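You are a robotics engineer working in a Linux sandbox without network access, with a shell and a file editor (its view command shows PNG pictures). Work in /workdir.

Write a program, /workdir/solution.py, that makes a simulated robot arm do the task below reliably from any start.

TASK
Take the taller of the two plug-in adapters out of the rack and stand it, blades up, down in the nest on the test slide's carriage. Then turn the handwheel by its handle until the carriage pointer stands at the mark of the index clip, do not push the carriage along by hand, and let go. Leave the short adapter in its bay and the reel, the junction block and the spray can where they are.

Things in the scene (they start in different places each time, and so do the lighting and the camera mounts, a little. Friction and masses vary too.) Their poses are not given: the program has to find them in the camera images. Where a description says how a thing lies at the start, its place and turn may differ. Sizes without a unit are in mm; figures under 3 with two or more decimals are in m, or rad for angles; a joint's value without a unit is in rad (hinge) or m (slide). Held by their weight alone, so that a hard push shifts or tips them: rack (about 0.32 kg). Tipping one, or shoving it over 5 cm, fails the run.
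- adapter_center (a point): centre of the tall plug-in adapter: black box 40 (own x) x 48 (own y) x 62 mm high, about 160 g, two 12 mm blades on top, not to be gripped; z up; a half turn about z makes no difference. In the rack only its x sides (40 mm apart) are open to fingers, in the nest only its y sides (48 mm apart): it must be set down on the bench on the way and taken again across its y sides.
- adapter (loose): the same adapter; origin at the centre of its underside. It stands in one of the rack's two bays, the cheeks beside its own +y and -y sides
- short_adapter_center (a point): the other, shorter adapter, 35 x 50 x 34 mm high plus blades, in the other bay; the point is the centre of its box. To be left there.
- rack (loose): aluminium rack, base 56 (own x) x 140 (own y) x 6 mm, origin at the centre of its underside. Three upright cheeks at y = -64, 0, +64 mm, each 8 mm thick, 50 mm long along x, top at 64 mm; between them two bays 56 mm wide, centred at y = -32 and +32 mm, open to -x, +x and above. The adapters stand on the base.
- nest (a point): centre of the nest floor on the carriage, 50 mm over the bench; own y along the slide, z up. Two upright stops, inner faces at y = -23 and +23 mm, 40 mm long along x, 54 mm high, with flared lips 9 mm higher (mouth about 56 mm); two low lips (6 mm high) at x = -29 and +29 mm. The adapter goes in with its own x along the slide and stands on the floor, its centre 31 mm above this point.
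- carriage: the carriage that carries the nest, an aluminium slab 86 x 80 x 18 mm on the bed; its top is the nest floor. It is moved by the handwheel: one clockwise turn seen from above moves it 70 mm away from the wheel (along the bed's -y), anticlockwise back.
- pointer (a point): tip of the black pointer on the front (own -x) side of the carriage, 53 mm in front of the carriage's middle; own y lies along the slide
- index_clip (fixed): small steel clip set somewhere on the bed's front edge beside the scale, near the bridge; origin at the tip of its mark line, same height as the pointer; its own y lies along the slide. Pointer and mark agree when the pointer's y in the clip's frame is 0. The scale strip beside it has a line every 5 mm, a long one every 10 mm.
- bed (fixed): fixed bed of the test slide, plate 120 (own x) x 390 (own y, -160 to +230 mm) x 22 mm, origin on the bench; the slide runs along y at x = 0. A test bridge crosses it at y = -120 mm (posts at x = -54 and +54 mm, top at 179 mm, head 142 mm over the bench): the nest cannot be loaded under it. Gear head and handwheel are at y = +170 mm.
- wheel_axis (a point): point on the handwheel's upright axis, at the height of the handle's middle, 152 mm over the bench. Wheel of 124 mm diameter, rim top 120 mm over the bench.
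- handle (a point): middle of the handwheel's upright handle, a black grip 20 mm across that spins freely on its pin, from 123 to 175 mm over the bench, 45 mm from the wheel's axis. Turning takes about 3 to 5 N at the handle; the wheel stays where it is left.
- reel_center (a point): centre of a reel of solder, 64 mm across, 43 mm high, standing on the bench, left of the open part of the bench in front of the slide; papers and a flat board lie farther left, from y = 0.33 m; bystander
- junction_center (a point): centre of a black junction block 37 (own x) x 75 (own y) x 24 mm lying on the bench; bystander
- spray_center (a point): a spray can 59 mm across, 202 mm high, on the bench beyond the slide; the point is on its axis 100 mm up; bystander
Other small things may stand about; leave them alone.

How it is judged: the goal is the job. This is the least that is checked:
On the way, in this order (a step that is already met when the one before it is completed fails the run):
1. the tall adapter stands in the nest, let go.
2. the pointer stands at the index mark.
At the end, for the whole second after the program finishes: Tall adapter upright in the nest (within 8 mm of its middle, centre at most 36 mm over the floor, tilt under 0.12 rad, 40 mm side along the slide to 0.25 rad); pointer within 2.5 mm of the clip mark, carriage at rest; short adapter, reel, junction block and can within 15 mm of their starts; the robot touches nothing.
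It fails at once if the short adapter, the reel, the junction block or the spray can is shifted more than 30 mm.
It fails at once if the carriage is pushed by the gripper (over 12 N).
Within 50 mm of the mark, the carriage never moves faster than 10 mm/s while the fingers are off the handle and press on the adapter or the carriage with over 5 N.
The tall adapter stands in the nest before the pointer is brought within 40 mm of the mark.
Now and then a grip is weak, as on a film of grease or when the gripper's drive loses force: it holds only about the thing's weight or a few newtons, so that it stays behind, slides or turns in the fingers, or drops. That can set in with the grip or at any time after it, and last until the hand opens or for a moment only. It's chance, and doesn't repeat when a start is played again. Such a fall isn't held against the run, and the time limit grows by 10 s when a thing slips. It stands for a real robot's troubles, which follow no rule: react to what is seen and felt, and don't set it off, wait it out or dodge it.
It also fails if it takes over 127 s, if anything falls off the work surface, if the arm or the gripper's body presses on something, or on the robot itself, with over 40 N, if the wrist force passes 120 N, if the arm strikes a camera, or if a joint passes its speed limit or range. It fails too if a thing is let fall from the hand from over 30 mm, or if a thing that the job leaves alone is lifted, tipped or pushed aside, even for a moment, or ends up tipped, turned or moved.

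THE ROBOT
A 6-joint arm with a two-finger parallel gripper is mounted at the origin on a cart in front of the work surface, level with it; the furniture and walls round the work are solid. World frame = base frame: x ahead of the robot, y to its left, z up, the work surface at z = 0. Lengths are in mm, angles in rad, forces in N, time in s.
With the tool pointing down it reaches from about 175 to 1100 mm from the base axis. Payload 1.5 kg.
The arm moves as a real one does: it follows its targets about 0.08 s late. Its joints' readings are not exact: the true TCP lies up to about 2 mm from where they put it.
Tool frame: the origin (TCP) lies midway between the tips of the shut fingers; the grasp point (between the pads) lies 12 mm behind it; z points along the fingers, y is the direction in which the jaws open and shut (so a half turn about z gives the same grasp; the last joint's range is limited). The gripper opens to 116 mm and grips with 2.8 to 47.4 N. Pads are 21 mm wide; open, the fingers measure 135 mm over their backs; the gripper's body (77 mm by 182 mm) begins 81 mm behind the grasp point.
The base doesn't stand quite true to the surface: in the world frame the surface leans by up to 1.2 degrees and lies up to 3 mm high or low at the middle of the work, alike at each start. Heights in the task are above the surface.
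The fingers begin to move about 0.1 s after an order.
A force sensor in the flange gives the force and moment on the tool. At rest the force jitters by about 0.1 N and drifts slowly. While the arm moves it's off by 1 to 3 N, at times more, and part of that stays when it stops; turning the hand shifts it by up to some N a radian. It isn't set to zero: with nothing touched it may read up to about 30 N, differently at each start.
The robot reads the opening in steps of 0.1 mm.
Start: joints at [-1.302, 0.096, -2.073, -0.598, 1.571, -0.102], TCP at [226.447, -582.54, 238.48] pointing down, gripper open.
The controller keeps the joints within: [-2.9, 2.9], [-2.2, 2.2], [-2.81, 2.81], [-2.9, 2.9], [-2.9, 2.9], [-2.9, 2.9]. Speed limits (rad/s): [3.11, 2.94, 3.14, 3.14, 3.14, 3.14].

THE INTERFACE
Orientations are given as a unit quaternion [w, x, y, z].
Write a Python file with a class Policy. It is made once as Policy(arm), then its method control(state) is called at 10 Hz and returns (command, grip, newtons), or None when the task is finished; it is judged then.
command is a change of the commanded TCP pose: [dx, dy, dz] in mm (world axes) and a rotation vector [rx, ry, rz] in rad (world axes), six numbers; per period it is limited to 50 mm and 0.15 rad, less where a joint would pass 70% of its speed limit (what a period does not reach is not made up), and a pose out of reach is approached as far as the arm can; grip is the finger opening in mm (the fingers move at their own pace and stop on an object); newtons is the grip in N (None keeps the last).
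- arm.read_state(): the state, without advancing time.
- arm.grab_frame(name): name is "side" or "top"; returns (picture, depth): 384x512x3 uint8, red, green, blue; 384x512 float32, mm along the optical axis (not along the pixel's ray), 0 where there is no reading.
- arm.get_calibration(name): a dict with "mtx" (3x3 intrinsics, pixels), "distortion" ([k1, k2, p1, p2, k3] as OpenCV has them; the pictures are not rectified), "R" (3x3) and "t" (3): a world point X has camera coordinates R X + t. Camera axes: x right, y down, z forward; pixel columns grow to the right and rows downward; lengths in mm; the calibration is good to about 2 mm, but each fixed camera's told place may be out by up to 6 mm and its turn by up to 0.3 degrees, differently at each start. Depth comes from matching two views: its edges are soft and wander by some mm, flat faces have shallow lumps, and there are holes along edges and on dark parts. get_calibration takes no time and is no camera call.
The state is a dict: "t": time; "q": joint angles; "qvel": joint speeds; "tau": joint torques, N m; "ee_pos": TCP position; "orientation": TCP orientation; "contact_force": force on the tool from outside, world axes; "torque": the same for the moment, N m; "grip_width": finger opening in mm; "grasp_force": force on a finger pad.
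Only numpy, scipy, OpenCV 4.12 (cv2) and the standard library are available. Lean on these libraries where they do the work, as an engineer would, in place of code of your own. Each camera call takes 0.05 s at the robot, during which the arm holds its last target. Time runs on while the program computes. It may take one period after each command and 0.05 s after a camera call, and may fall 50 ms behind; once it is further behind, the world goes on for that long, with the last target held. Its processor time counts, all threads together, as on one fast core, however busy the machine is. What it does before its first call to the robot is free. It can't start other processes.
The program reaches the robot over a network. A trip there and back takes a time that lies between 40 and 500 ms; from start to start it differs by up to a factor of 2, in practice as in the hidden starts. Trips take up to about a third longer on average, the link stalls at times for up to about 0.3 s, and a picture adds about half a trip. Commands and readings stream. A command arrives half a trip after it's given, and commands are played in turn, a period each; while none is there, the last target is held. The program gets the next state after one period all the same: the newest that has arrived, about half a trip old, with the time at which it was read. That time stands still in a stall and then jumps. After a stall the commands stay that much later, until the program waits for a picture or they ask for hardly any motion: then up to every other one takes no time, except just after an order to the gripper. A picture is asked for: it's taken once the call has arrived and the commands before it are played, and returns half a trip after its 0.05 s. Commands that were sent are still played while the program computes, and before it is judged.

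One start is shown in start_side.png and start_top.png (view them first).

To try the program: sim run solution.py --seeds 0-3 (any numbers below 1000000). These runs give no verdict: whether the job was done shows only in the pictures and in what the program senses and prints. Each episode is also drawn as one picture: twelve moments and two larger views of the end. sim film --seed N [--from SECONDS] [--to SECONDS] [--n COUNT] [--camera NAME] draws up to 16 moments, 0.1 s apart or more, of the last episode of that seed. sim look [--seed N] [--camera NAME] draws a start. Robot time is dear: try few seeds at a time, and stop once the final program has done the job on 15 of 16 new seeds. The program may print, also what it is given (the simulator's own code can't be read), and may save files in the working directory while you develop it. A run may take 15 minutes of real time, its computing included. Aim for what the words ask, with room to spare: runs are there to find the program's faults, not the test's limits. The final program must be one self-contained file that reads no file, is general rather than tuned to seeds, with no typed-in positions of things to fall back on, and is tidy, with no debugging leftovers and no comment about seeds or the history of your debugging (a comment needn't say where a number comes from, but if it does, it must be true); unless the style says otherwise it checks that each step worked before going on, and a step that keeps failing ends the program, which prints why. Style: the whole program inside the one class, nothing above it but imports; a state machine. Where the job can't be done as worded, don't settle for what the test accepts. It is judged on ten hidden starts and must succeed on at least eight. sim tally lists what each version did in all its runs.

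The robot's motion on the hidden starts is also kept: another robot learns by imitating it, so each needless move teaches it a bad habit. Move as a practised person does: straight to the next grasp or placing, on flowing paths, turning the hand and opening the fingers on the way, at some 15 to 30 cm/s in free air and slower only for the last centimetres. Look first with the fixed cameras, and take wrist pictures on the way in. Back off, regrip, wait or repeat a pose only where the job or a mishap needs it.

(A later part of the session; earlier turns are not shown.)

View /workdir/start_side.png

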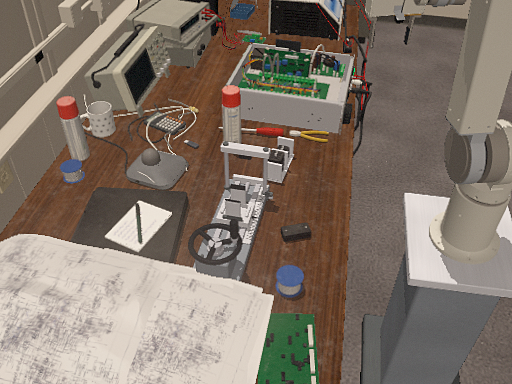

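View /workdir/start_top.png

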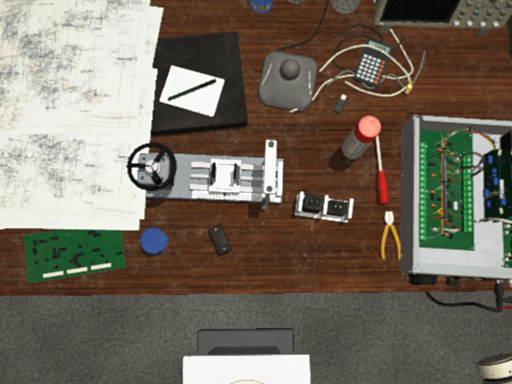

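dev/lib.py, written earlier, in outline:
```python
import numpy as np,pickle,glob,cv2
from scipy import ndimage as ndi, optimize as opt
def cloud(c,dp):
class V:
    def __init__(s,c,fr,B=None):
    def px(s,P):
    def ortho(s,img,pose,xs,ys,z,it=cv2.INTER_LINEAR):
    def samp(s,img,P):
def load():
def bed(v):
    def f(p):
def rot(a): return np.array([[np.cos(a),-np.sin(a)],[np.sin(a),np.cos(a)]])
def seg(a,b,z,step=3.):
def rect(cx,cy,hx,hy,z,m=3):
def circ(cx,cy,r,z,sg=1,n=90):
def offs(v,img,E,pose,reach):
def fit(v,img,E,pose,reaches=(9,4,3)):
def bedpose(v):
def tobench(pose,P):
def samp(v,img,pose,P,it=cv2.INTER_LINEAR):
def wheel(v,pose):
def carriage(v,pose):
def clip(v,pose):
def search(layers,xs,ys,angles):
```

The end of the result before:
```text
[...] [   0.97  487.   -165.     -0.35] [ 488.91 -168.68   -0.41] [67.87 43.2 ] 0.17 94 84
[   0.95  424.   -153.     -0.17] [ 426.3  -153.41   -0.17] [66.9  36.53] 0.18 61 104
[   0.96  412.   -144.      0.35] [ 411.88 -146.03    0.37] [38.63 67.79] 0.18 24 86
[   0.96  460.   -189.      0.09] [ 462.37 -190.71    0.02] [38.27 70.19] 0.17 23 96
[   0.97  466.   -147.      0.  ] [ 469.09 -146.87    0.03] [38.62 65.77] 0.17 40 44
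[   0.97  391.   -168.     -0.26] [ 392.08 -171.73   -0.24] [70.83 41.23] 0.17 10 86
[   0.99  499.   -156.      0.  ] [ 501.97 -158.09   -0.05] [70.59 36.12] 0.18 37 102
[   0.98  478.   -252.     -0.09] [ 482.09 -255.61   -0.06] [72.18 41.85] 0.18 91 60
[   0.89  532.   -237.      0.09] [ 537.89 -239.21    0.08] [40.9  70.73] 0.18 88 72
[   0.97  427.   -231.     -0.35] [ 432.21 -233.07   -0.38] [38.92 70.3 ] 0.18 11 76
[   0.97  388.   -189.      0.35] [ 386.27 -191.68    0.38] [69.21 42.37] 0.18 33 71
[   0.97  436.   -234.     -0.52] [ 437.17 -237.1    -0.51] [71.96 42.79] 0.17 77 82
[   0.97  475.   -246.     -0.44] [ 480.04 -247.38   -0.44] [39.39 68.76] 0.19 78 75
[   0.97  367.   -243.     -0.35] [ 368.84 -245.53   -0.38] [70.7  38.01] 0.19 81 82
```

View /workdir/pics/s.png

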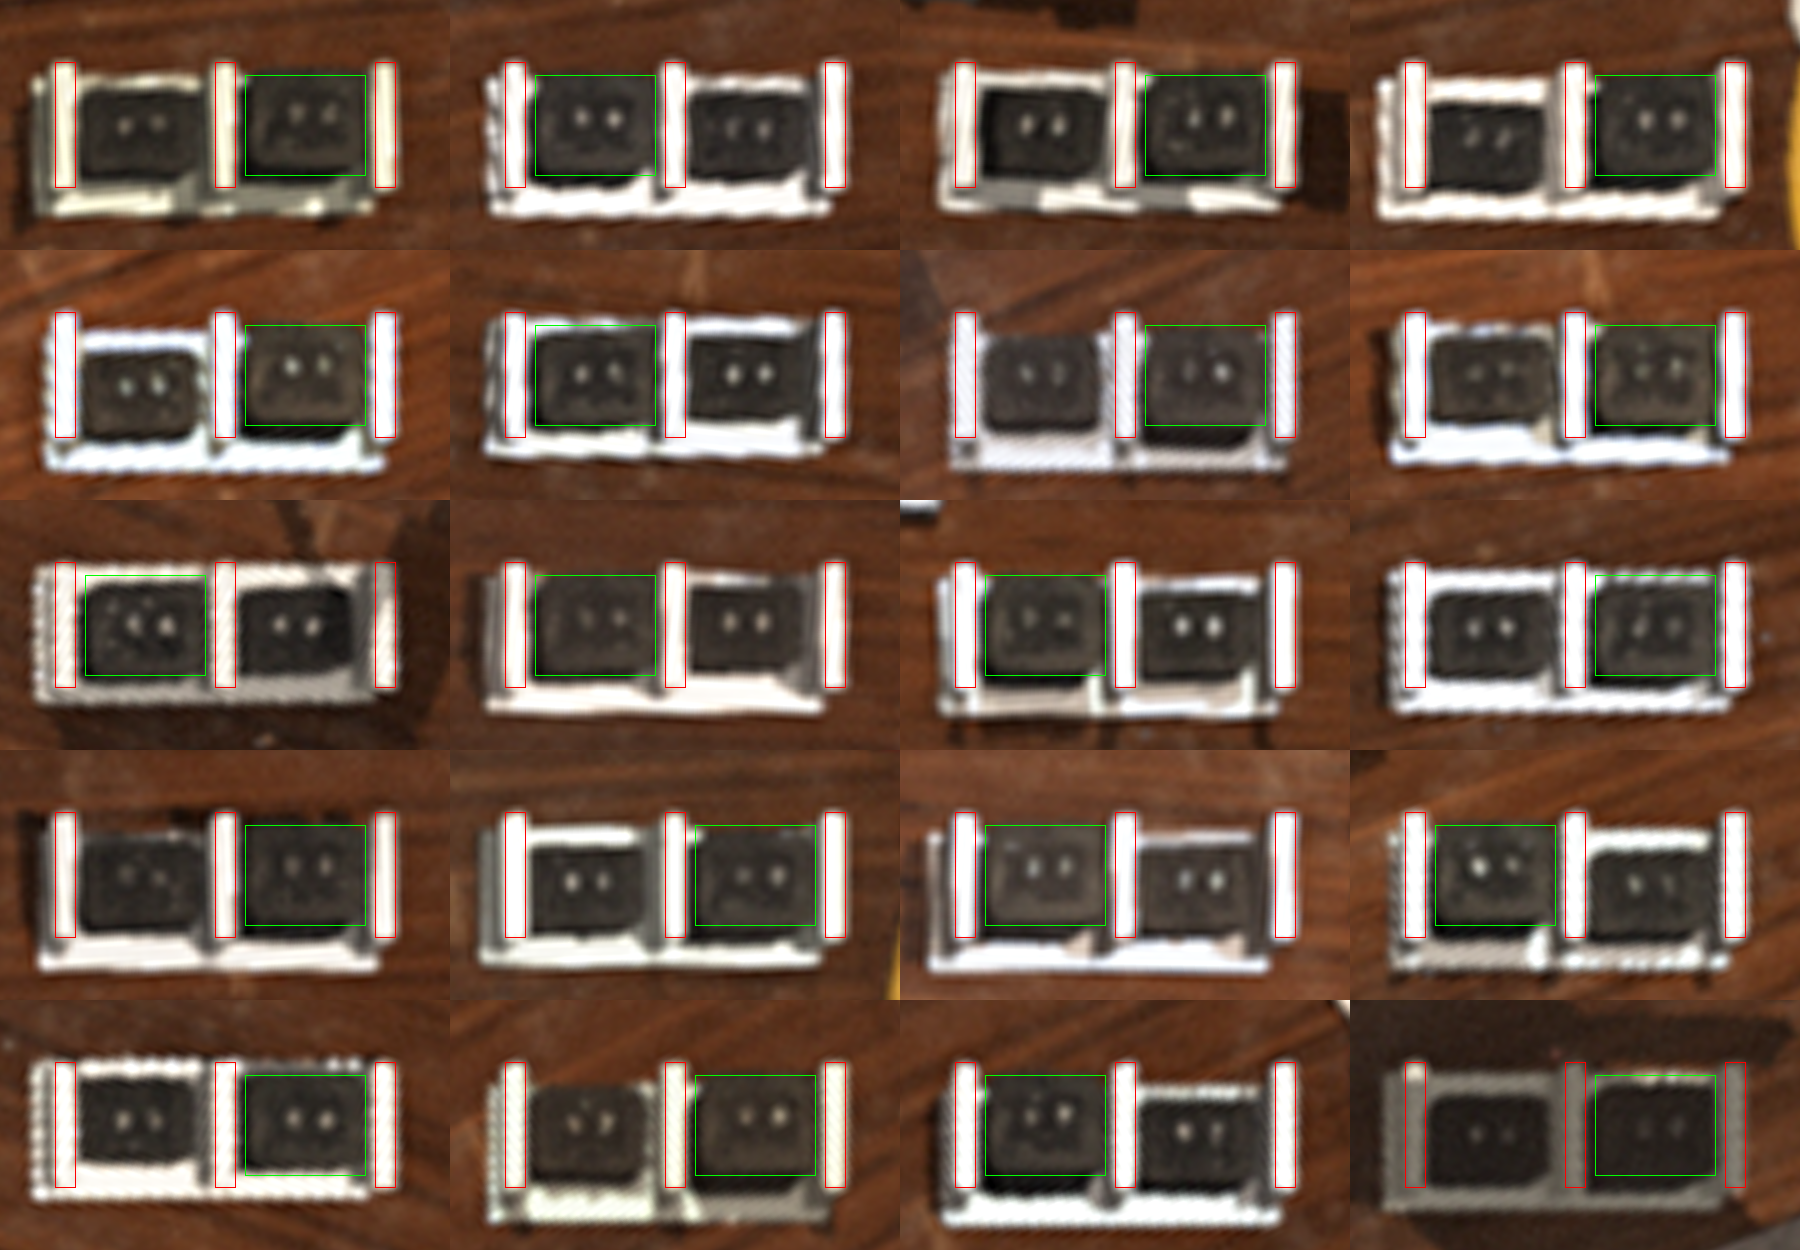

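```bash
cd /workdir; cat > solution.py <<'E'
from types import SimpleNamespace

import cv2
import numpy as np
from scipy import ndimage, optimize, signal
from scipy.spatial import ConvexHull
from scipy.spatial.transform import Rotation


class Policy:
    """Loads the tall adapter into the slide's nest and winds the carriage to the clip.

    Each state is a generator: it yields one command per period and returns the
    name of the next state.

    Work is done in the bench frame, as the top camera sees it (z = 0 on the bench).
    The top face of the hand, seen in the same camera, ties the robot to that frame.
    A flat pose is (x, y, yaw). A hand pose is (x, y, z, yaw, lean) of the grasp
    point, with lean about the jaws' axis.
    """

    # Hand, mm
    TIP = 12.0              # grasp point to fingertips
    PALM = 81.0             # grasp point to the body's underside
    BACK = 182.0            # grasp point to the body's top face
    YAW_RANGE = (-2.35, 1.9)
    GRIP_N = 20.0

    # Job, mm
    HOLD = 36.0             # grasp point over the adapter's underside
    NEST_FLOOR = 50.0
    WHEEL = np.array([0.0, 170.0])
    CRANK = 45.0
    HANDLE_Z = 153.0
    LEAD = 70.0 / (2 * np.pi)   # carriage travel per radian of the wheel

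    # Motion, mm/s and rad/s
    DT = 0.1
    FAST, NEAR, SLOW, WIND, SPIN = 260.0, 130.0, 45.0, 130.0, 1.2
    MARGIN = 20.0           # clearance over things when travelling
    BUMP_N = 25.0

    # Height map of the bench
    CELL = 4.0
    MAP_X = np.arange(160.0, 900.0, CELL)
    MAP_Y = np.arange(-680.0, 500.0, CELL)

    TRIES = 4

    def __init__(self, arm):
        self.arm = arm
        self.states = {
            "survey": self.survey, "pick": self.pick, "regrasp": self.regrasp,
            "load": self.load, "take_handle": self.take_handle, "wind": self.wind,
            "check_mark": self.check_mark, "leave": self.leave,
            "find_adapter": self.find_adapter, "find_handle": self.find_handle,
        }
        self.machine = self.run()
        self.state = None
        self.failures = {}
        self.opening = 116.0
        self.offset = np.zeros(3)   # where the camera sees the hand less where the robot reports it
        self.cal = arm.get_calibration("top")
        v, u = np.mgrid[:384, :512]
        pixels = np.dstack([u, v]).reshape(-1, 1, 2).astype(np.float32)
        rays = cv2.undistortPoints(pixels, self.cal["mtx"], self.cal["distortion"])
        self.rays = np.dstack([rays.reshape(384, 512, 2), np.ones((384, 512))])

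    def control(self, state):
        self.state = state
        return next(self.machine, None)

    def run(self):
        name = "survey"
        while name in self.states:
            name = yield from self.states[name]()
        print(f"{self.state['t']:.1f} s: {name}")

    def retry(self, why, name):
        """Go on with state `name` after a failed step, unless it keeps failing."""
        self.failures[why] = self.failures.get(why, 0) + 1
        if self.failures[why] >= self.TRIES:
            return f"stopped: {why}"
        print(f"{self.state['t']:.1f} s: {why}")
        return name

    # ------------------------------------------------------------------ states

    def survey(self):
        """Find the bench, the slide, the clip and the tall adapter in one picture."""
        yield from ()
        view = self.look(fit_bench=True)
        self.adopt_reading()
        self.bed = self.find_bed(view)
        self.rack = self.find_rack(view)
        if self.bed is None or self.rack is None:
            return self.retry("the slide or the rack is not to be seen", "survey")
        self.mark = self.find_clip(view)
        self.carriage = self.find_carriage(view)
        self.crank_angle = self.find_crank(view)
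        self.map_bench(view)
        heights = {y: np.nanmedian(self.sample(view.height, self.rack, self.patch(0, y, 12, 14, 55)))
                   for y in (-32, 32)}
        self.bay = max(heights, key=heights.get)
        self.adapter = SimpleNamespace(at=self.place(self.rack, [0, self.bay, 6]), jaws=[self.rack[2]])
        return "pick"

    def pick(self):
        """Go to the standing adapter, sight the hand on the way in, and grip."""
        target = self.choose_grasp()
        if target is None:
            return "stopped: no room for the hand at the adapter"
        hover = target + [0, 0, 72, 0, 0]
        self.opening = 72.0
        if not (yield from self.move(self.route(hover))):
            return self.retry("the hand met something on its way", "find_adapter")
        if not self.sight_hand(self.look()):
            return self.retry("the hand is not to be seen", "pick")
        if not (yield from self.move([(target + [0, 0, 12, 0, 0], self.NEAR), (target, 2 * self.SLOW)])):
            return self.retry("the fingers met something over the adapter", "find_adapter")
        yield from self.close()
        return self.after_grip()

    def after_grip(self):
        """The opening tells which sides of the adapter are held."""
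        self.held = self.state["grip_width"]
        if abs(self.held - 40) < 3:
            return "regrasp"
        if abs(self.held - 48) < 3:
            return "load"
        return self.retry("the fingers did not close on the adapter", "find_adapter")

    def regrasp(self):
        """Stand the adapter on the bench, turn the hand about it, take its y sides."""
        spot = self.choose_spot()
        if spot is None:
            return "stopped: no free place on the bench"
        yaw = self.nearest_yaw(self.bed[2])
        down = np.array([*spot, self.HOLD - 1, yaw, self.pose[4]])
        above = down + [0, 0, 14, 0, 0]
        if not (yield from self.move(self.route(above, carrying=True) + [(down, self.SLOW)], carrying=True)):
            return self.retry("the adapter was lost on the way to the bench", "find_adapter")
        yield from self.set_fingers(84.0, 3)
        turned = np.array([*spot, self.HOLD, yaw - np.pi / 2 * np.sign(yaw + 0.8), 0])
        if not (yield from self.move([(turned, self.NEAR)])):
            return self.retry("the hand met something while turning", "find_adapter")
        self.sight_hand((yield from self.close(picture=True)))
        step = self.after_grip()
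        return self.retry("the adapter turned with the hand", step) if step == "regrasp" else step

    def load(self):
        """Carry the adapter over the nest, lower it between the stops, let go."""
        yaw = self.nearest_yaw(self.bed[2] - np.pi / 2)
        down = np.array([*self.place(self.bed, [0, self.carriage, self.NEST_FLOOR + self.HOLD - 1]), yaw, 0])
        path = self.route(down + [0, 0, 90, 0, 0], carrying=True)
        path += [(down + [0, 0, 50, 0, 0], 60.0), (down + [0, 0, 12, 0, 0], 80.0), (down, self.SLOW)]
        if not (yield from self.move(path, carrying=True)):
            return self.retry("the adapter was lost on the way to the nest", "find_adapter")
        yield from self.set_fingers(72.0, 3)
        return "take_handle"

    def take_handle(self):
        """Slide the open jaws round the handle, grip it, and check the nest meanwhile."""
        target = self.handle_pose(self.crank_angle, self.nearest_yaw(self.bed[2] - np.pi / 2))
        before = target - [*self.place([0, 0, self.bed[2]], [0, 35, 0]), 0, 0]
        risen = np.r_[self.pose[:2], max(self.pose[2], self.HANDLE_Z + 4), self.pose[3:]]
        if not (yield from self.move([(risen, self.NEAR), (before, self.FAST), (target, self.NEAR)])):
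            return self.retry("the hand met something on its way to the handle", "find_handle")
        view = yield from self.close(picture=True)
        self.sight_hand(view)
        if not self.is_loaded(view):
            return self.retry("the adapter does not stand in the nest", "find_adapter")
        self.held = self.state["grip_width"]
        if abs(self.held - 20) > 3:
            return self.retry("the fingers did not close on the handle", "find_handle")
        return "wind"

    def wind(self):
        """Lead the handle round by the angle that takes the pointer to the mark."""
        turn = (self.mark - self.carriage) / self.LEAD
        angles = self.crank_angle + np.linspace(0, turn, int(abs(turn) / 0.05) + 2)
        path = [(self.handle_pose(a, self.pose[3]), self.WIND if abs(angles[-1] - a) > 0.4 else self.SLOW)
                for a in angles]
        if not (yield from self.move(path, carrying=True, blend=0.2, bump=45.0)):
            return self.retry("the handle was lost", "find_handle")
        self.crank_angle, self.carriage = angles[-1], self.mark
        return "check_mark"

    def check_mark(self):
        yield from ()
        view = self.look()
        return "leave"

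    def leave(self):
        yield from self.set_fingers(60.0, 2)
        yield from self.move([(self.pose + [0, 0, 60, 0, 0], self.NEAR)])
        return "done"

    def find_adapter(self):
        yield from ()
        self.look()
        return "todo"

    def find_handle(self):
        yield from ()
        self.look()
        return "todo"

    # ------------------------------------------------------------------ motion

    def attitude(self, pose):
        return self.bench_turn * Rotation.from_euler("ZXY", [pose[3], np.pi, pose[4]])

    def reading(self):
        """The hand pose that the robot reports, without the camera's offset."""
        turn = Rotation.from_quat(self.state["orientation"], scalar_first=True)
        point = self.state["ee_pos"] - turn.apply([0, 0, self.TIP]) - self.bench_origin
        axes = (self.bench_turn.inv() * turn).as_matrix()
        yaw = np.arctan2(axes[0, 1], -axes[1, 1])
        return np.r_[self.bench_turn.inv().apply(point), yaw, np.arcsin(axes[2, 0])], turn

    def adopt_reading(self):
        """Take the arm's resting pose for the commanded one."""
        pose, turn = self.reading()
        self.pose = pose + [*self.offset, 0, 0]
        self.sent = np.array(self.state["ee_pos"]), turn

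    def command(self, pose):
        turn = self.attitude(pose)
        tcp = self.bench_turn.apply(pose[:3] - self.offset) + self.bench_origin + turn.apply([0, 0, self.TIP])
        step = np.r_[tcp - self.sent[0], (turn * self.sent[1].inv()).as_rotvec()]
        self.pose, self.sent = np.array(pose), (tcp, turn)
        return step, self.opening, self.GRIP_N

    def move(self, path, carrying=False, blend=0.5, bump=BUMP_N):
        """Follow (pose, speed) waypoints in one smooth stroke; False on a bump or a lost hold."""
        poses = np.array([self.pose] + [pose for pose, _ in path])
        steps = np.diff(poses, axis=0)
        spans = np.maximum(np.linalg.norm(steps[:, :3], axis=1) / [speed for _, speed in path],
                           np.linalg.norm(steps[:, 3:], axis=1) / self.SPIN)
        knots = np.r_[0, np.cumsum(spans + 1e-6)]
        window = signal.windows.hann(int(blend * 100) + 1)
        periods = int(np.ceil((knots[-1] + 0.8 * blend) / self.DT))
        times = np.arange(periods * 10 + 1) * 0.01 - 0.4 * blend
        track = np.column_stack([np.interp(times, knots, column) for column in poses.T])
        track = ndimage.convolve1d(track, window / window.sum(), axis=0, mode="nearest")[10::10]
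        track[-1] = poses[-1]
        rest = np.array(self.state["contact_force"])
        for pose in track:
            yield self.command(pose)
            if np.linalg.norm(self.state["contact_force"] - rest) > bump:
                return False
            if carrying and self.state["grip_width"] < self.held - 5:
                return False
        return True

    def set_fingers(self, opening, periods):
        self.opening = opening
        for _ in range(periods):
            yield np.zeros(6), self.opening, self.GRIP_N

    def close(self, picture=False):
        """Shut the fingers until they stand still, with a picture meanwhile if asked."""
        yield from self.set_fingers(0.0, 2)
        view = self.look() if picture else None
        for _ in range(25):
            before = self.state
            yield from self.set_fingers(0.0, 1)
            width = self.state["grip_width"]
            still = self.state["t"] > before["t"] and abs(width - before["grip_width"]) < 0.5
            if still and (self.state["grasp_force"] > self.GRIP_N / 2 or width < 5):
                break
        return view

    # ---------------------------------------------------------------- planning

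    @staticmethod
    def place(frame, points):
        """Points given in a flat frame, in the bench frame."""
        points = np.array(points, float)
        c, s = np.cos(frame[2]), np.sin(frame[2])
        points[..., :2] = points[..., :2] @ [[c, s], [-s, c]] + np.asarray(frame[:2])
        return points

    def nearest_yaw(self, yaw):
        """Of the hand yaws that give the same grasp, the reachable one nearest the present."""
        options = [y for y in yaw + np.pi * np.arange(-3, 4) if self.YAW_RANGE[0] < y < self.YAW_RANGE[1]]
        return min(options, key=lambda y: abs(y - self.pose[3]))

    def handle_pose(self, angle, yaw):
        xy = self.WHEEL + self.CRANK * np.array([np.cos(angle), np.sin(angle)])
        return np.r_[self.place(self.bed, [*xy, self.HANDLE_Z]), yaw, 0]

    def cells(self, points):
        i = np.rint((points[..., 0] - self.MAP_X[0]) / self.CELL).astype(int)
        j = np.rint((points[..., 1] - self.MAP_Y[0]) / self.CELL).astype(int)
        return np.clip(i, 0, len(self.MAP_X) - 1), np.clip(j, 0, len(self.MAP_Y) - 1)

    def widened(self, radius):
        size = 2 * int(round(radius / self.CELL)) + 1
        return cv2.dilate(self.relief, cv2.getStructuringElement(cv2.MORPH_ELLIPSE, (size, size)))

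    def map_bench(self, view):
        """Height of whatever stands on the bench, and which cells are bare bench."""
        filled = ndimage.distance_transform_edt(np.isnan(view.height), return_distances=False, return_indices=True)
        height = cv2.medianBlur(view.height[tuple(filled)], 3)
        seen = np.isfinite(view.height) & (height < 225) & (height > 0)
        self.relief = np.zeros((len(self.MAP_X), len(self.MAP_Y)), np.float32)
        np.maximum.at(self.relief, self.cells(view.points[seen]), height[seen])
        np.maximum.at(self.relief, self.cells(self.place(self.bed, self.patch(0, -120, 64, 13, 0))), 179)
        grid = self.grid(self.MAP_X, self.MAP_Y, 0)
        level = self.sample(cv2.GaussianBlur(height, (0, 0), 1.5), (0, 0, 0), grid)
        self.bare = abs(level) < 9
        self.beyond = level < -40
        self.under_fingers, self.under_body = self.widened(48), self.widened(104)

    def route(self, goal, carrying=False):
        """Waypoints of the lowest arch from here to the goal that clears everything."""
        start = self.pose
        share = np.linspace(0, 1, 60)
        line = start + share[:, None] * (goal - start)
        cells = self.cells(line)
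        below = self.HOLD if carrying else self.TIP
        floor = np.maximum(self.under_fingers[cells] + below, self.under_body[cells] - self.PALM) + self.MARGIN
        floor[[0, -1]] = np.maximum(floor[[0, -1]], [start[2], goal[2]])
        line[:, 2] = floor
        hull = ConvexHull(np.r_[np.c_[share, floor], [[0, -1], [1, -1]]]).vertices
        arch = line[np.sort(hull[hull < len(share)])]
        return [(arch[0], self.NEAR)] + [(pose, self.FAST) for pose in arch[1:]] + [(goal, self.NEAR)]

    def has_room(self, pose, gap):
        """Whether the hand's body, grown by `gap`, stays over the height map."""
        body = np.r_[self.patch(0, 0, 23 + gap, 91 + gap, -self.PALM).reshape(-1, 3),
                     self.patch(-39, 0, 16 + gap, 16 + gap, -self.PALM).reshape(-1, 3)]
        points = pose[:3] + Rotation.from_euler("ZXY", [pose[3], np.pi, pose[4]]).apply(body)
        return np.all(points[:, 2] > self.relief[self.cells(points)] + 4)

    def choose_grasp(self):
        """Hand pose at the standing adapter: upright if there is room, else leaning away."""
        for gap in (6, 1):
            for lean in (0, 0.2, -0.2, 0.35, -0.35, 0.5, -0.5):
                for jaws in self.adapter.jaws:
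                    pose = np.r_[self.adapter.at + [0, 0, self.HOLD], self.nearest_yaw(jaws - np.pi / 2), lean]
                    if self.has_room(pose, gap):
                        return pose
        return None

    def choose_spot(self):
        """The place with room to turn the hand that lies least off the way to the nest."""
        def distance(blocked):
            return ndimage.distance_transform_edt(~blocked) * self.CELL

        brink = distance(self.beyond)
        things = ~self.bare & (brink > 16)
        room = np.minimum.reduce([distance(things) - 52, distance(self.relief > 100) - 96, brink - 45])
        xy = self.grid(self.MAP_X, self.MAP_Y, 0)[..., :2]
        nest = self.place(self.bed, [0, self.carriage])
        way = np.linalg.norm(xy - self.pose[:2], axis=-1) + 1.2 * np.linalg.norm(xy - nest, axis=-1)
        cost = np.where(room > 0, way + 20 * np.maximum(14 - room, 0), np.inf)
        best = np.unravel_index(cost.argmin(), cost.shape)
        return xy[best] if np.isfinite(cost[best]) else None

    # ------------------------------------------------------------------ vision

    def look(self, fit_bench=False):
        colour, depth = self.arm.grab_frame("top")
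        self.state = self.arm.read_state()
        world = (self.rays * depth[..., None] - self.cal["t"]) @ self.cal["R"]
        world[depth == 0] = np.nan
        if fit_bench:
            self.fit_bench(world, colour)
        points = (world - self.bench_origin) @ self.bench_turn.as_matrix()
        colour = colour.astype(np.float32)
        return SimpleNamespace(colour=colour, grey=cv2.cvtColor(colour, cv2.COLOR_RGB2GRAY),
                               points=points, height=points[..., 2].astype(np.float32))

    def fit_bench(self, world, colour):
        """Plane through the brown wood near z = 0."""
        wood = (abs(world[..., 2]) < 25) & (colour[..., 0] > 1.3 * colour[..., 2])
        points = world[wood & (abs(world[..., 1]) < 330) & (abs(world[..., 0] - 550) < 250)]
        basis = np.c_[points[:, :2], np.ones(len(points))]
        keep = np.ones(len(points), bool)
        for _ in range(4):
            plane = np.linalg.lstsq(basis[keep], points[keep, 2], rcond=None)[0]
            error = points[:, 2] - basis @ plane
            keep = abs(error) < 2.5 * error[keep].std()
        self.bench_turn = Rotation.from_rotvec([plane[1], -plane[0], 0])
        self.bench_origin = np.array([0, 0, plane[2]])

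    @staticmethod
    def grid(xs, ys, z):
        return np.dstack(np.broadcast_arrays(np.asarray(xs, float)[:, None], np.asarray(ys, float), z))

    def patch(self, x, y, half_x, half_y, z):
        return self.grid(np.linspace(x - half_x, x + half_x, int(half_x) + 1),
                         np.linspace(y - half_y, y + half_y, int(half_y) + 1), z)

    def sample(self, image, frame, points, how=cv2.INTER_LINEAR):
        """The image's values at a 2-D array of points given in a flat frame."""
        world = self.place(frame, points) @ self.bench_turn.as_matrix().T + self.bench_origin
        camera = world @ self.cal["R"].T + self.cal["t"]
        ray = camera[..., :2] / camera[..., 2:]
        k1, k2 = self.cal["distortion"][:2]
        radius2 = (ray ** 2).sum(-1, keepdims=True)
        pixels = ray * (1 + k1 * radius2 + k2 * radius2 ** 2) * np.diag(self.cal["mtx"])[:2] + self.cal["mtx"][:2, 2]
        return cv2.remap(image, pixels.astype(np.float32), None, how, borderMode=cv2.BORDER_REPLICATE)

    @staticmethod
    def edge(a, b, z):
        """Rows (x, y, z, nx, ny) along an edge that is brighter on its left."""
        a, b = np.array(a, float), np.array(b, float)
        length = np.linalg.norm(b - a)
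        count = int(length / 3) + 2
        return np.c_[np.linspace(a, b, count), np.tile([z, (a[1] - b[1]) / length, (b[0] - a[0]) / length], (count, 1))]

    def outline(self, x, y, half_x, half_y, z):
        """Edges of a bright rectangle."""
        corners = [x, y] + np.array([[-1, -1], [1, -1], [1, 1], [-1, 1], [-1, -1]]) * [half_x, half_y]
        return np.vstack([self.edge(a, b, z)[1:-1] for a, b in zip(corners, corners[1:])])

    def fit_edges(self, image, edges, pose, reaches):
        """Flat pose that lays model edges on the image's, and the share of them that fit."""
        pose = np.array(pose, float)
        for reach in reaches:
            across = np.arange(-reach - 2, reach + 2.1, 0.25)
            normals = np.c_[edges[:, 3:], np.zeros(len(edges))]
            lines = edges[:, None, :3] + across[:, None] * normals[:, None]
            slope = ndimage.gaussian_filter1d(self.sample(image, pose, lines, cv2.INTER_CUBIC), 3, order=1)[:, 8:-8]
            shift = across[8:-8][slope.argmax(1)]
            found = (abs(shift) < reach) & (slope.max(1) > 0.6)
            if found.sum() < 10:
                return pose, 0.0
            lever = (edges[:, 0] * edges[:, 4] - edges[:, 1] * edges[:, 3]) / 100
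            jacobian = np.c_[edges[:, 3:], lever][found]
            fit = optimize.least_squares(lambda d: jacobian @ d - shift[found], np.zeros(3), lambda d: jacobian,
                                         loss="cauchy", f_scale=reach / 3)
            pose = np.r_[self.place(pose, fit.x[:2]), pose[2] + fit.x[2] / 100]
        return pose, np.sum(abs(fit.fun) < 1.5) / len(edges)

    @staticmethod
    def search(layers, xs, ys, reach):
        """Best score and flat pose of a pattern; a layer is a mask and the boxes it should fill."""
        step = xs[1] - xs[0]
        x, y = step * np.mgrid[-(reach // step):reach // step + 1, -(reach // step):reach // step + 1]
        best = (-1.0,)
        for yaw in np.radians(np.arange(-90, 90, 6)):
            u, v = np.cos(yaw) * x + np.sin(yaw) * y, np.cos(yaw) * y - np.sin(yaw) * x
            score = 0
            for mask, boxes in layers:
                kernel = np.any([(abs(u - bx) <= hx) & (abs(v - by) <= hy) for bx, by, hx, hy in boxes], axis=0)
                score = score + cv2.filter2D(np.float32(mask), -1, kernel / kernel.sum()) / len(layers)
            i, j = np.unravel_index(score.argmax(), score.shape)
            best = max(best, (score[i, j], xs[i], ys[j], yaw))
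        return best[0], np.array(best[1:])

    def find_bed(self, view):
        """The wheel's dark rim and the bridge give a first pose, their edges and the plate's the fine one."""
        xs, ys = np.arange(350.0, 850.0, 2), np.arange(-300.0, 450.0, 2)
        plane = self.grid(xs, ys, 114)
        height = self.sample(view.height, (0, 0, 0), plane, cv2.INTER_NEAREST)
        grey = self.sample(view.grey, (0, 0, 0), plane)
        rim = np.float32(~(abs(height - 110) > 35)) * np.clip((110 - grey) / 70, 0, 1)
        ring = abs(2 * np.hypot(*np.mgrid[-32:33, -32:33]) - 56) < 4
        score = cv2.filter2D(rim, -1, ring / ring.sum())
        i, j = np.unravel_index(score.argmax(), score.shape)
        yaws = np.arange(-0.8, 0.8, 0.005)
        bars = np.array([self.place((xs[i], ys[j], yaw), self.patch(0, -290, 50, 4, 175)).reshape(-1, 3) for yaw in yaws])
        hits = np.mean(abs(self.sample(view.height, (0, 0, 0), bars, cv2.INTER_NEAREST) - 175) < 20, axis=1)
        yaw = yaws[hits >= 0.8 * hits.max()].mean()
        spokes = np.linspace(0, 2 * np.pi, 90, endpoint=False)
        outward = np.c_[np.cos(spokes), np.sin(spokes)]
        edges = np.vstack([self.outline(0, -120, 64, 13, 175),
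                           self.edge((59, -60), (59, 100), 22), self.edge((-59, 100), (-59, -70), 22),
                           np.c_[self.WHEEL + 61.5 * outward, np.full(90, 114), outward]])
        first = np.r_[self.place((xs[i], ys[j], yaw), -self.WHEEL), yaw]
        pose, share = self.fit_edges(view.grey, edges, first, (10, 6, 4, 3))
        return pose if share > 0.5 else None

    def find_rack(self, view):
        """Three bright cheeks with dark bays between them and bare bench beside."""
        xs, ys = np.arange(270.0, 720.0, 3), np.arange(-420.0, 100.0, 3)
        plane = self.grid(xs, ys, 64)
        grey = self.sample(view.grey, (0, 0, 0), plane)
        height = self.sample(view.height, (0, 0, 0), plane, cv2.INTER_NEAREST)
        raised = ~(abs(height - 55) > 28)
        score, pose = self.search([(raised & (grey > 85), [(0, y, 22, 3) for y in (-64, 0, 64)]),
                                   (raised & (grey < 85), [(0, y, 14, 16) for y in (-32, 32)]),
                                   (abs(height) < 18, [(x, 0, 5, 60) for x in (-46, 46)])], xs, ys, 84)
        edges = np.vstack([self.outline(0, y, 25, 4.5, 64) for y in (-64, 0, 64)])
        return self.fit_edges(view.grey, edges, pose, (6, 3, 2))[0] if score > 0.7 else None

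    def find_clip(self, view):
        """Bed y of the mark: the middle of the grey tab that stands out over the brown wood."""
        ys = np.arange(-150, -50, 0.25)
        tint = np.log((view.colour[..., 2] + 5) / (view.colour[..., 0] + 5))
        profile = self.sample(tint, self.bed, self.grid(np.arange(-76, -65.9, 0.5), ys, 21), cv2.INTER_CUBIC).mean(0)
        slope = ndimage.gaussian_filter1d(profile, 5, order=1)
        k = 56 + ndimage.uniform_filter1d(profile, 64)[56:-56].argmax()
        return (ys[k - 56 + slope[k - 56:k].argmax()] + ys[k + slope[k:k + 56].argmin()]) / 2

    def find_carriage(self, view):
        """Bed y of the carriage, from the nest's two dark stops and the pointer."""
        ys = np.arange(-100, 90, 0.25)
        stops = self.sample(np.log(view.grey + 10), self.bed, self.grid(np.arange(-15, 16, 2), ys, 97)).mean(0)
        stops = ndimage.gaussian_filter1d(stops, 6)
        k = 108 + (stops[:-216] + stops[216:]).argmin()
        strip = self.sample(view.grey, self.bed, self.grid(np.arange(-50, -44.9, 0.5), ys, 28), cv2.INTER_CUBIC).mean(0)
        pointer = k - 12 + ndimage.gaussian_filter1d(strip, 8, order=2)[k - 12:k + 13].argmax()
        return (ys[k] + ys[pointer]) / 2

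    def find_crank(self, view):
        """Angle of the handle in the bed frame: the spokes give it finely, height tells which spoke."""
        angles = np.radians(np.arange(360))
        radial = np.c_[np.cos(angles), np.sin(angles), np.zeros(360)][:, None]
        tangent = np.cross([0, 0, 1], radial)
        spokes = [*self.WHEEL, 114] + np.arange(16, 40, 2)[:, None] * radial
        shade = np.log(view.grey + 10)
        contrast = sum(sign * self.sample(shade, self.bed, spokes + side * tangent).mean(1)
                       for side, sign in ((-7, 1), (-2, -1), (2, -1), (7, 1)))
        options = contrast.reshape(3, 120).sum(0).argmax() + np.array([0, 120, 240])
        tops = self.patch(*self.WHEEL, 5, 5, 172).reshape(-1, 3) + self.CRANK * radial[options]
        heights = self.sample(np.nan_to_num(view.height, nan=135), self.bed, tops).mean(1)
        return angles[options[heights.argmax()]]

    def is_loaded(self, view):
        return True

    def sight_hand(self, view):
        """Update the offset between robot and camera from the top face of the hand."""
        pose = self.reading()[0]
        axes = Rotation.from_euler("ZXY", [pose[3], np.pi, pose[4]])
        face = np.concatenate([self.patch(0, y, 8, 13, -self.BACK) for y in (-66, 66)])
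        offset = self.offset.copy()
        for reaches in ((14, 6), (4, 3)):
            points = pose[:3] + offset + face @ axes.as_matrix().T
            rise = self.sample(view.height, (0, 0, 0), points, cv2.INTER_NEAREST) - points[..., 2]
            rise = rise[abs(rise) < 22]
            if rise.size < 30:
                return False
            offset[2] += np.median(rise)
            centre = pose[:3] + offset + axes.apply([0, 0, -self.BACK])
            edges = self.outline(0, 0, 23, 91.5, centre[2])
            edges[:, 2] += edges[:, 0] * np.sin(pose[4])
            edges[:, 0] *= np.cos(pose[4])
            found, share = self.fit_edges(view.grey, edges, [*centre[:2], pose[3]], reaches)
            offset[:2] += found[:2] - centre[:2]
        if share < 0.3:
            return False
        self.pose[:3] += offset - self.offset
        self.offset = offset
        return True
E
cat > dev/off.py <<'E'
import sys,time;sys.path.insert(0,'/workdir')
from lib import *
from solution import Policy
class Arm:
    def __init__(s,d): s.d=d;s.fr=d['top'][0];s.st=d['st']
    def get_calibration(s,n): return s.d[n+'_cal']
    def grab_frame(s,n): return s.fr if n=='top' else s.d['side'][0]
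    def read_state(s): return s.st
def start(d):
    p=Policy(Arm(d));p.state=d['st']
    try: next(p.survey())
    except StopIteration as e: assert e.value=='pick',e.value
    return p
if __name__=='__main__':
  A=[]
  for d in load():
    t=time.process_time();p=start(d);t1=time.process_time();g=p.choose_grasp();r=p.route(g+[0,0,72,0,0]);t2=time.process_time();p.pose=g;s=p.choose_spot();t3=time.process_time()
    print(p.bed,'%.1f %.1f ph %.1f'%(p.mark,p.carriage,(p.carriage-p.crank_angle*p.LEAD+35)%70-35),g,s,np.array([t1-t,t2-t1,t3-t2]),np.array([q[2] for q,_ in r]).astype(int))
    im=cv2.applyColorMap(np.clip(p.relief*1.25,0,255).astype(np.uint8),cv2.COLORMAP_TURBO);im[p.bare]//=3;im[p.beyond]=100
    i,j=p.cells(s);cv2.circle(im,(int(j),int(i)),13,(255,255,255))
    for q,_ in r: i,j=p.cells(q);im[i,j]=255
    A.append(cv2.resize(im[::-1,::-1],None,fx=1.6,fy=1.6))
  cv2.imwrite('/workdir/pics/s.png',np.vstack([np.hstack(A[i:i+4]) for i in range(0,20,4)]))
E
cd dev; python3 off.py
```

View /workdir/pics/s.png

```text
[602.31 -12.59   0.26] -103.4 -10.2 ph 20.7 [ 466.63 -247.16   42.     -1.67    0.  ] [484. -60.] [0.27 0.   0.01] [249 256 256 114 114]
[645.03  52.06   0.13] -107.4 -4.6 ph 20.3 [ 473.21 -162.25   42.     -1.73    0.  ] [520.  48.] [0.27 0.   0.01] [241 114 114]
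[580.06  71.67  -0.06] -99.1 10.1 ph 19.5 [ 456.6  -174.34   42.     -1.52    0.  ] [ 564. -176.] [0.3  0.   0.01] [239 114 114]
[602.   80.   -0.1] -93.4 1.2 ph 19.3 [ 456.75 -290.24   42.     -1.75    0.  ] [ 560. -164.] [0.29 0.   0.01] [241 155 114 114]
[637.07  31.48   0.21] -109.1 16.0 ph 19.5 [ 461.5  -194.04   42.     -1.93    0.  ] [516. -12.] [0.27 0.   0.01] [238 114 114]
[621.95 -32.07  -0.01] -94.5 -7.2 ph 19.6 [ 423.74 -130.24   42.     -1.47    0.  ] [496. -40.] [0.29 0.   0.01] [239 251 251 114 114]
[638.18  16.78   0.05] -100.9 -2.8 ph 20.0 [ 476.18 -197.98   42.     -1.98    0.  ] [508.  -8.] [0.29 0.   0.01] [236 238 238 114 114]
[607.77   0.99   0.01] -108.4 18.6 ph 20.2 [ 421.08 -184.98   42.     -1.74    0.  ] [ 520. -240.] [0.28 0.   0.01] [241 246 246 114 114]
[581.08  -5.81  -0.09] -93.5 -12.9 ph 18.8 [ 400.47 -116.13   42.     -1.21    0.  ] [444. 100.] [0.28 0.   0.01] [243 114 114]
[625.62  -0.51   0.05] -94.6 15.0 ph 20.1 [ 461.73 -158.78   42.     -1.55    0.  ] [396. -72.] [0.28 0.   0.01] [240 243 243 242 114 114]
[587.6   82.46  -0.05] -107.9 17.6 ph 20.3 [ 468.07 -114.91   42.     -1.54    0.  ] [468. 124.] [0.27 0.   0.01] [237 118 114]
[557.29 -78.78  -0.05] -108.6 -6.6 ph 19.4 [ 384.61 -202.85   42.     -1.81    0.  ] [692. -96.] [0.28 0.   0.01] [250 245 118 114]
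[647.82 -16.5    0.25] -104.2 4.4 ph 19.9 [ 500.23 -190.04   42.     -1.63    0.  ] [512. -16.] [0.28 0.   0.01] [243 114 114]
[610.24 -19.06   0.  ] -92.1 -10.6 ph 20.1 [ 480.4  -287.58   42.     -1.63    0.  ] [ 436. -120.] [0.28 0.   0.01] [239 154 114 114]
[512.59  58.03   0.2 ] -113.8 -6.1 ph 20.5 [ 535.44 -207.34   42.     -1.49    0.  ] [ 440. -188.] [0.28 0.   0.01] [241 114 114]
[601.41 -75.42   0.04] -120.1 18.5 ph 20.1 [ 443.97 -203.31   42.     -1.95   -0.2 ] [472. -96.] [0.28 0.   0.01] [241 118 114]
[517.7   -2.55  -0.07] -103.8 2.9 ph 18.8 [ 398.33 -221.31   42.     -1.19    0.  ] [ 508. -248.] [0.28 0.   0.01] [251 118 114]
[618.24  68.08   0.05] -108.1 -4.9 ph 20.0 [ 421.61 -265.07   42.     -2.08    0.  ] [ 568. -180.] [0.3  0.   0.01] [248 153 114 114]
[601.    25.97  -0.07] -98.1 9.9 ph 20.2 [ 493.58 -218.39   42.     -2.01    0.  ] [ 424. -140.] [0.27 0.   0.01] [244 239 114 114]
[592.63 -72.26   0.11] -119.5 -3.6 ph 19.5 [ 352.08 -273.15   42.     -1.92    0.  ] [ 444. -128.] [0.28 0.   0.01] [236 114 114]
```

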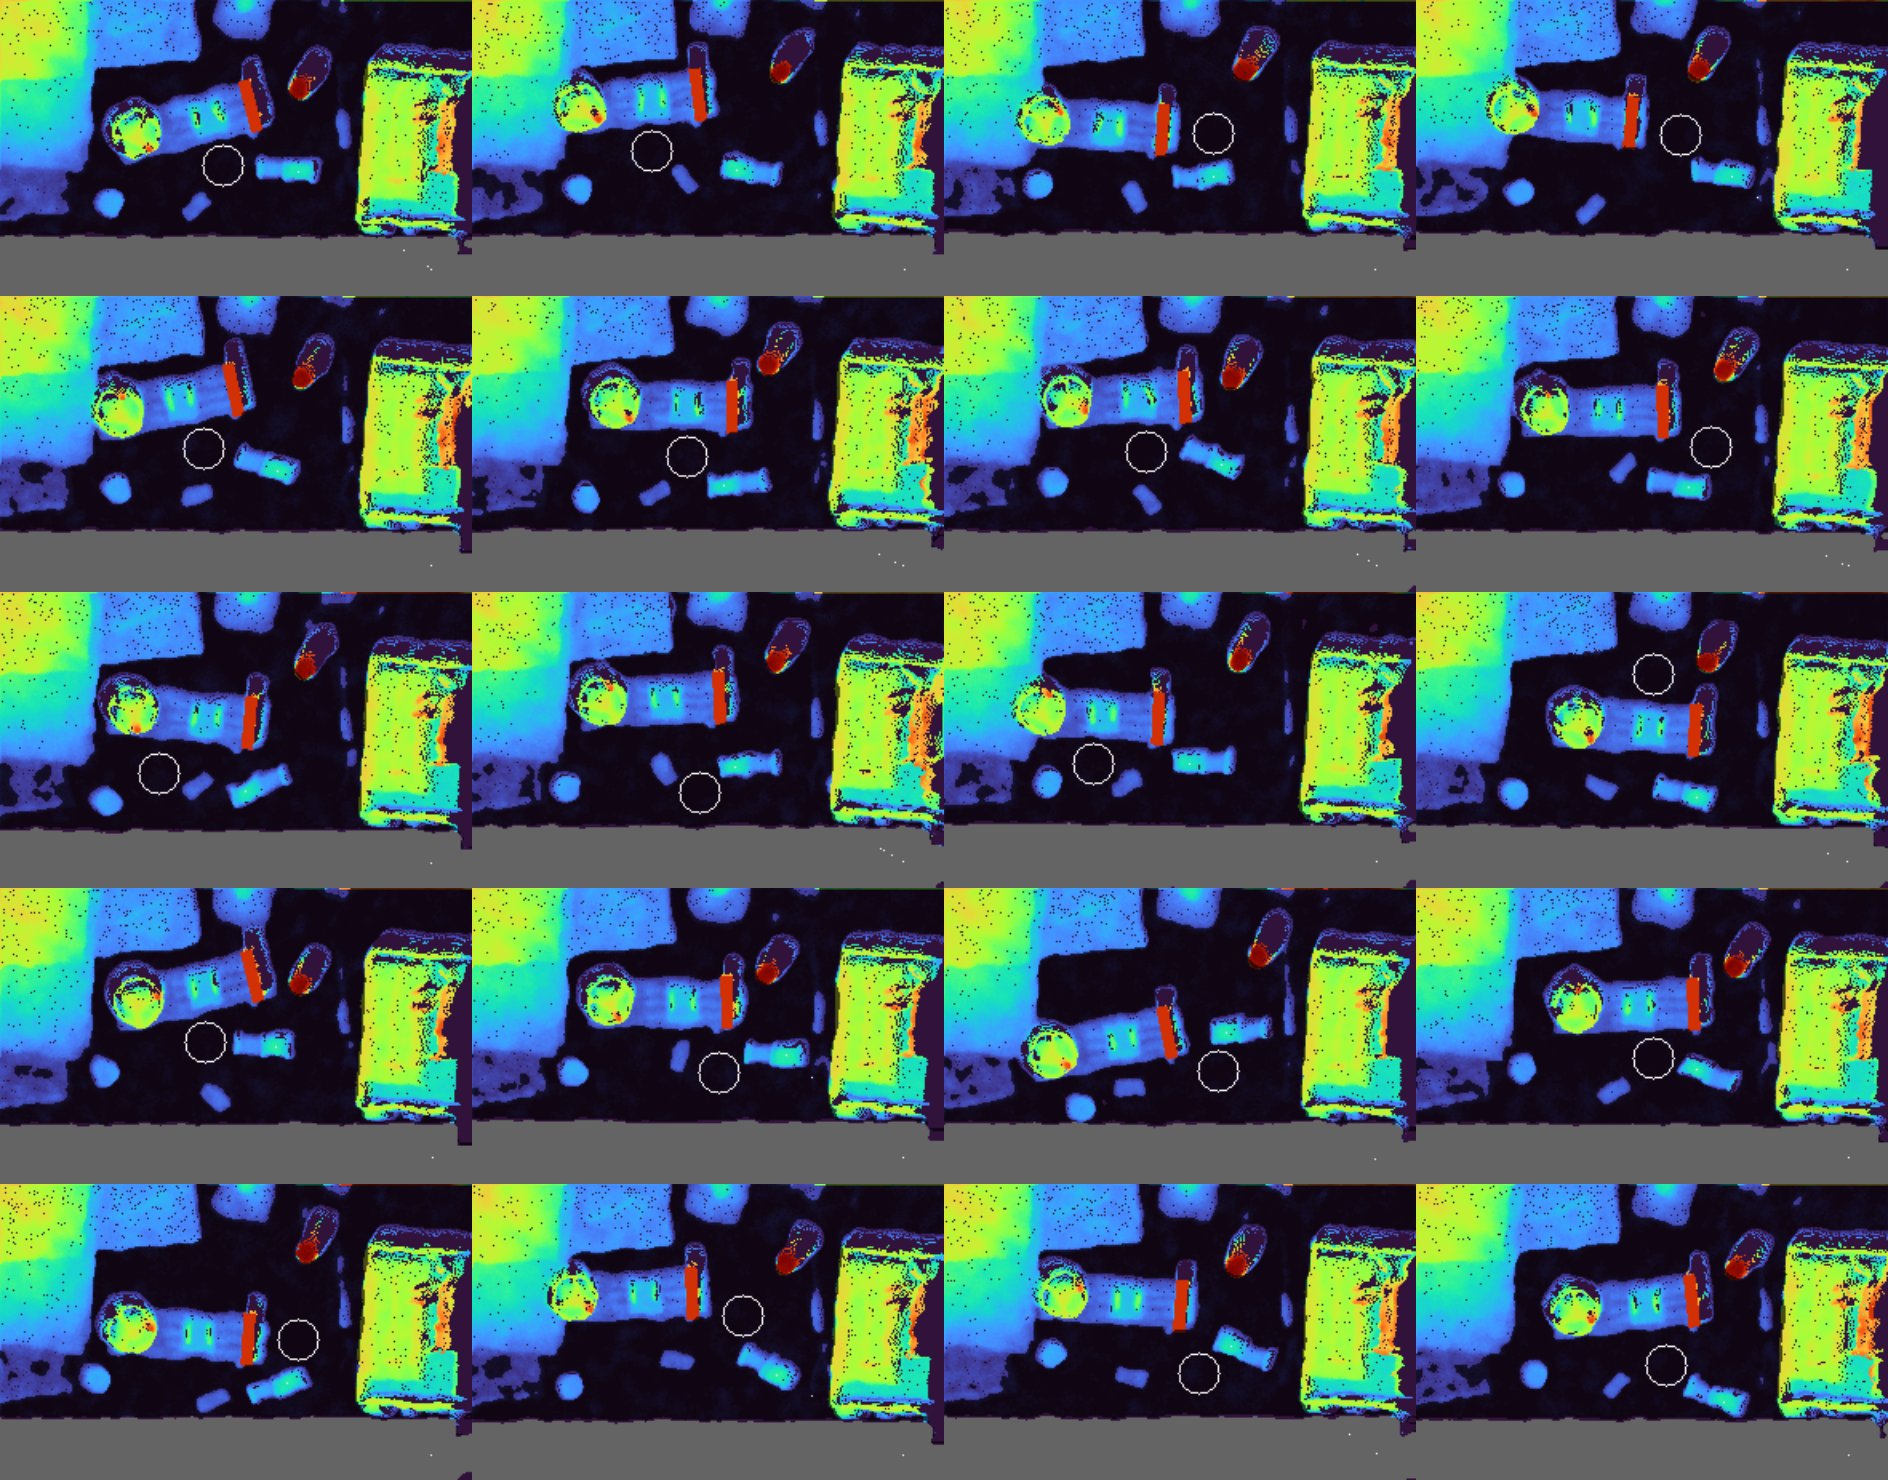

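```bash
cd /workdir; python3 - <<'E'
s=open('solution.py').read()
a=s.index("        xy = self.grid(self.MAP_X, self.MAP_Y, 0)[..., :2]\n        nest");b=s.index("    # ------------------------------------------------------------------ vision")
s=s[:a]+'''        spots = self.grid(self.MAP_X, self.MAP_Y, 0)[room > 0, :2]
        cost = 15 * np.maximum(12 - room[room > 0], 0)
        for end, weight in ((self.pose[:2], 1.0), (self.place(self.bed, [0, self.carriage]), 1.2)):
            climb = self.under_fingers[self.cells(np.linspace(spots, end, 20))].max(0)
            cost += weight * (np.linalg.norm(spots - end, axis=1) + 3 * np.maximum(climb - 120, 0))
        return spots[cost.argmin()] if len(spots) else None

'''+s[b:]
open('solution.py','w').write(s)
E
cat > dev/rec.txt <<'E'

import pickle, time, os
Base=Policy
class Rec:
    def __init__(s,a,o): s.a=a;s.o=o
    def get_calibration(s,n): return s.a.get_calibration(n)
    def read_state(s): return s.a.read_state()
    def grab_frame(s,n):
        f=s.a.grab_frame(n);s.o.frames.append(dict(cam=n,fr=f,st=s.a.read_state(),name=s.o.cur,pose=getattr(s.o,'pose',np.zeros(5)).copy(),offset=s.o.offset.copy()));return f
class Policy(Base):
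    def __init__(s,arm):
        s.frames=[];s.log=[];s.cur='';Base.__init__(s,Rec(arm,s));s.id='%d'%(time.time()*1000%1e8+os.getpid())
        def wrap(n,f):
            def g():
                s.cur=n;print('%.1f>%s'%(s.state['t'],n),end=' ');return (yield from f())
            return g
        s.states={n:wrap(n,f) for n,f in s.states.items()}
    def sight_hand(s,v):
        r=Base.sight_hand(s,v);print('[off',r,s.offset.round(1),']',end=' ');return r
    def control(s,st):
        r=Base.control(s,st)
        s.log.append((s.cur,st,s.sent[0].copy(),s.pose.copy(),s.opening))
        if r is None or len(s.log)%50==0:
            pickle.dump(dict(log=s.log,frames=s.frames,top_cal=s.cal,side_cal=s.arm.get_calibration('side'),mark=s.mark,bed=s.bed),open('/workdir/data/run_%s.pkl'%s.id,'wb'))
        if len(s.log)==1: print('id',s.id,end=' ')
        return r
E
cat > dev/go.sh <<'E'
cd /workdir; cat solution.py dev/rec.txt $2 > dev/run.py; sim run dev/run.py --seeds $1
E
cat > dev/pl.py <<'E'
import sys,pickle,numpy as np
np.set_printoptions(precision=1,suppress=True,linewidth=200,formatter={'float':'{:6.1f}'.format})
d=pickle.load(open('/workdir/data/run_%s.pkl'%sys.argv[1],'rb'));a,b=map(float,sys.argv[2:4])
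f0=d['log'][0][1]['contact_force']
for n,st,p,pose,o in d['log']:
    if a<=st['t']<=b: print('%5.2f %-8s'%(st['t'],n[:8]),p,st['ee_pos'],'%3d %5.1f %4.1f'%(o,st['grip_width'],st['grasp_force']),st['contact_force']-f0)
E
(cd dev; python3 off.py | cut -c1-130); bash dev/go.sh 0
```

```text
[602.31 -12.59   0.26] -103.4 -10.2 ph 20.7 [ 466.63 -247.16   42.     -1.67    0.  ] [484. -64.] [0.29 0.   0.01] [249 256 256 11
[645.03  52.06   0.13] -107.4 -4.6 ph 20.3 [ 473.21 -162.25   42.     -1.73    0.  ] [524.  40.] [0.28 0.   0.01] [241 114 114]
[580.06  71.67  -0.06] -99.1 10.1 ph 19.5 [ 456.6  -174.34   42.     -1.52    0.  ] [456. 112.] [0.28 0.   0.01] [239 114 114]
[602.   80.   -0.1] -93.4 1.2 ph 19.3 [ 456.75 -290.24   42.     -1.75    0.  ] [480.  80.] [0.3  0.   0.01] [241 155 114 114]
[637.07  31.48   0.21] -109.1 16.0 ph 19.5 [ 461.5  -194.04   42.     -1.93    0.  ] [512. -20.] [0.31 0.   0.01] [238 114 114]
[621.95 -32.07  -0.01] -94.5 -7.2 ph 19.6 [ 423.74 -130.24   42.     -1.47    0.  ] [500. -44.] [0.29 0.   0.01] [239 251 251 114 
[638.18  16.78   0.05] -100.9 -2.8 ph 20.0 [ 476.18 -197.98   42.     -1.98    0.  ] [512.  -8.] [0.28 0.   0.01] [236 238 238 114
[607.77   0.99   0.01] -108.4 18.6 ph 20.2 [ 421.08 -184.98   42.     -1.74    0.  ] [468.  76.] [0.28 0.   0.01] [241 246 246 114
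[581.08  -5.81  -0.09] -93.5 -12.9 ph 18.8 [ 400.47 -116.13   42.     -1.21    0.  ] [472.  60.] [0.3  0.   0.01] [243 114 114]
[625.62  -0.51   0.05] -94.6 15.0 ph 20.1 [ 461.73 -158.78   42.     -1.55    0.  ] [400. -72.] [0.31 0.   0.01] [240 243 243 242 
[587.6   82.46  -0.05] -107.9 17.6 ph 20.3 [ 468.07 -114.91   42.     -1.54    0.  ] [460. 124.] [0.31 0.   0.01] [237 118 114]
[557.29 -78.78  -0.05] -108.6 -6.6 ph 19.4 [ 384.61 -202.85   42.     -1.81    0.  ] [448. -48.] [0.28 0.   0.01] [250 245 118 114
[647.82 -16.5    0.25] -104.2 4.4 ph 19.9 [ 500.23 -190.04   42.     -1.63    0.  ] [516. -20.] [0.29 0.   0.01] [243 114 114]
[610.24 -19.06   0.  ] -92.1 -10.6 ph 20.1 [ 480.4  -287.58   42.     -1.63    0.  ] [ 440. -120.] [0.29 0.   0.01] [239 154 114 1
[512.59  58.03   0.2 ] -113.8 -6.1 ph 20.5 [ 535.44 -207.34   42.     -1.49    0.  ] [364. -68.] [0.32 0.   0.01] [241 114 114]
[601.41 -75.42   0.04] -120.1 18.5 ph 20.1 [ 443.97 -203.31   42.     -1.95   -0.2 ] [476. -96.] [0.31 0.   0.01] [241 118 114]
[517.7   -2.55  -0.07] -103.8 2.9 ph 18.8 [ 398.33 -221.31   42.     -1.19    0.  ] [384.  64.] [0.28 0.   0.01] [251 118 114]
[618.24  68.08   0.05] -108.1 -4.9 ph 20.0 [ 421.61 -265.07   42.     -2.08    0.  ] [500.  80.] [0.28 0.   0.01] [248 153 114 114
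[601.    25.97  -0.07] -98.1 9.9 ph 20.2 [ 493.58 -218.39   42.     -2.01    0.  ] [420. -88.] [0.28 0.   0.01] [244 239 114 114]
[592.63 -72.26   0.11] -119.5 -3.6 ph 19.5 [ 352.08 -273.15   42.     -1.92    0.  ] [ 456. -116.] [0.3  0.   0.01] [236 114 114]
seed 0: ran (23.77 s, 0.26 s of it while the program computed)
  peaks (forces smoothed over 0.04 s; joint_speed as a share of its limit): {'wrist_N': 41.17, 'joint_speed': 0.38}
  printed:
    0.0>survey 0.3>pick id 13712046 [off True [ 3.2 -0.1 10.6] ] 5.3>regrasp [off True [ 4.2 -0.4  6.6] ] 11.4>load 14.5>take_handle [off True [ 5.3 -0.5  8.5] ] 17.1>wind 20.7>check_mark 21.2>leave 22.1 s: done
seed 0 drawn, picture: /workdir/pics/film_22_0.png
1 run
```

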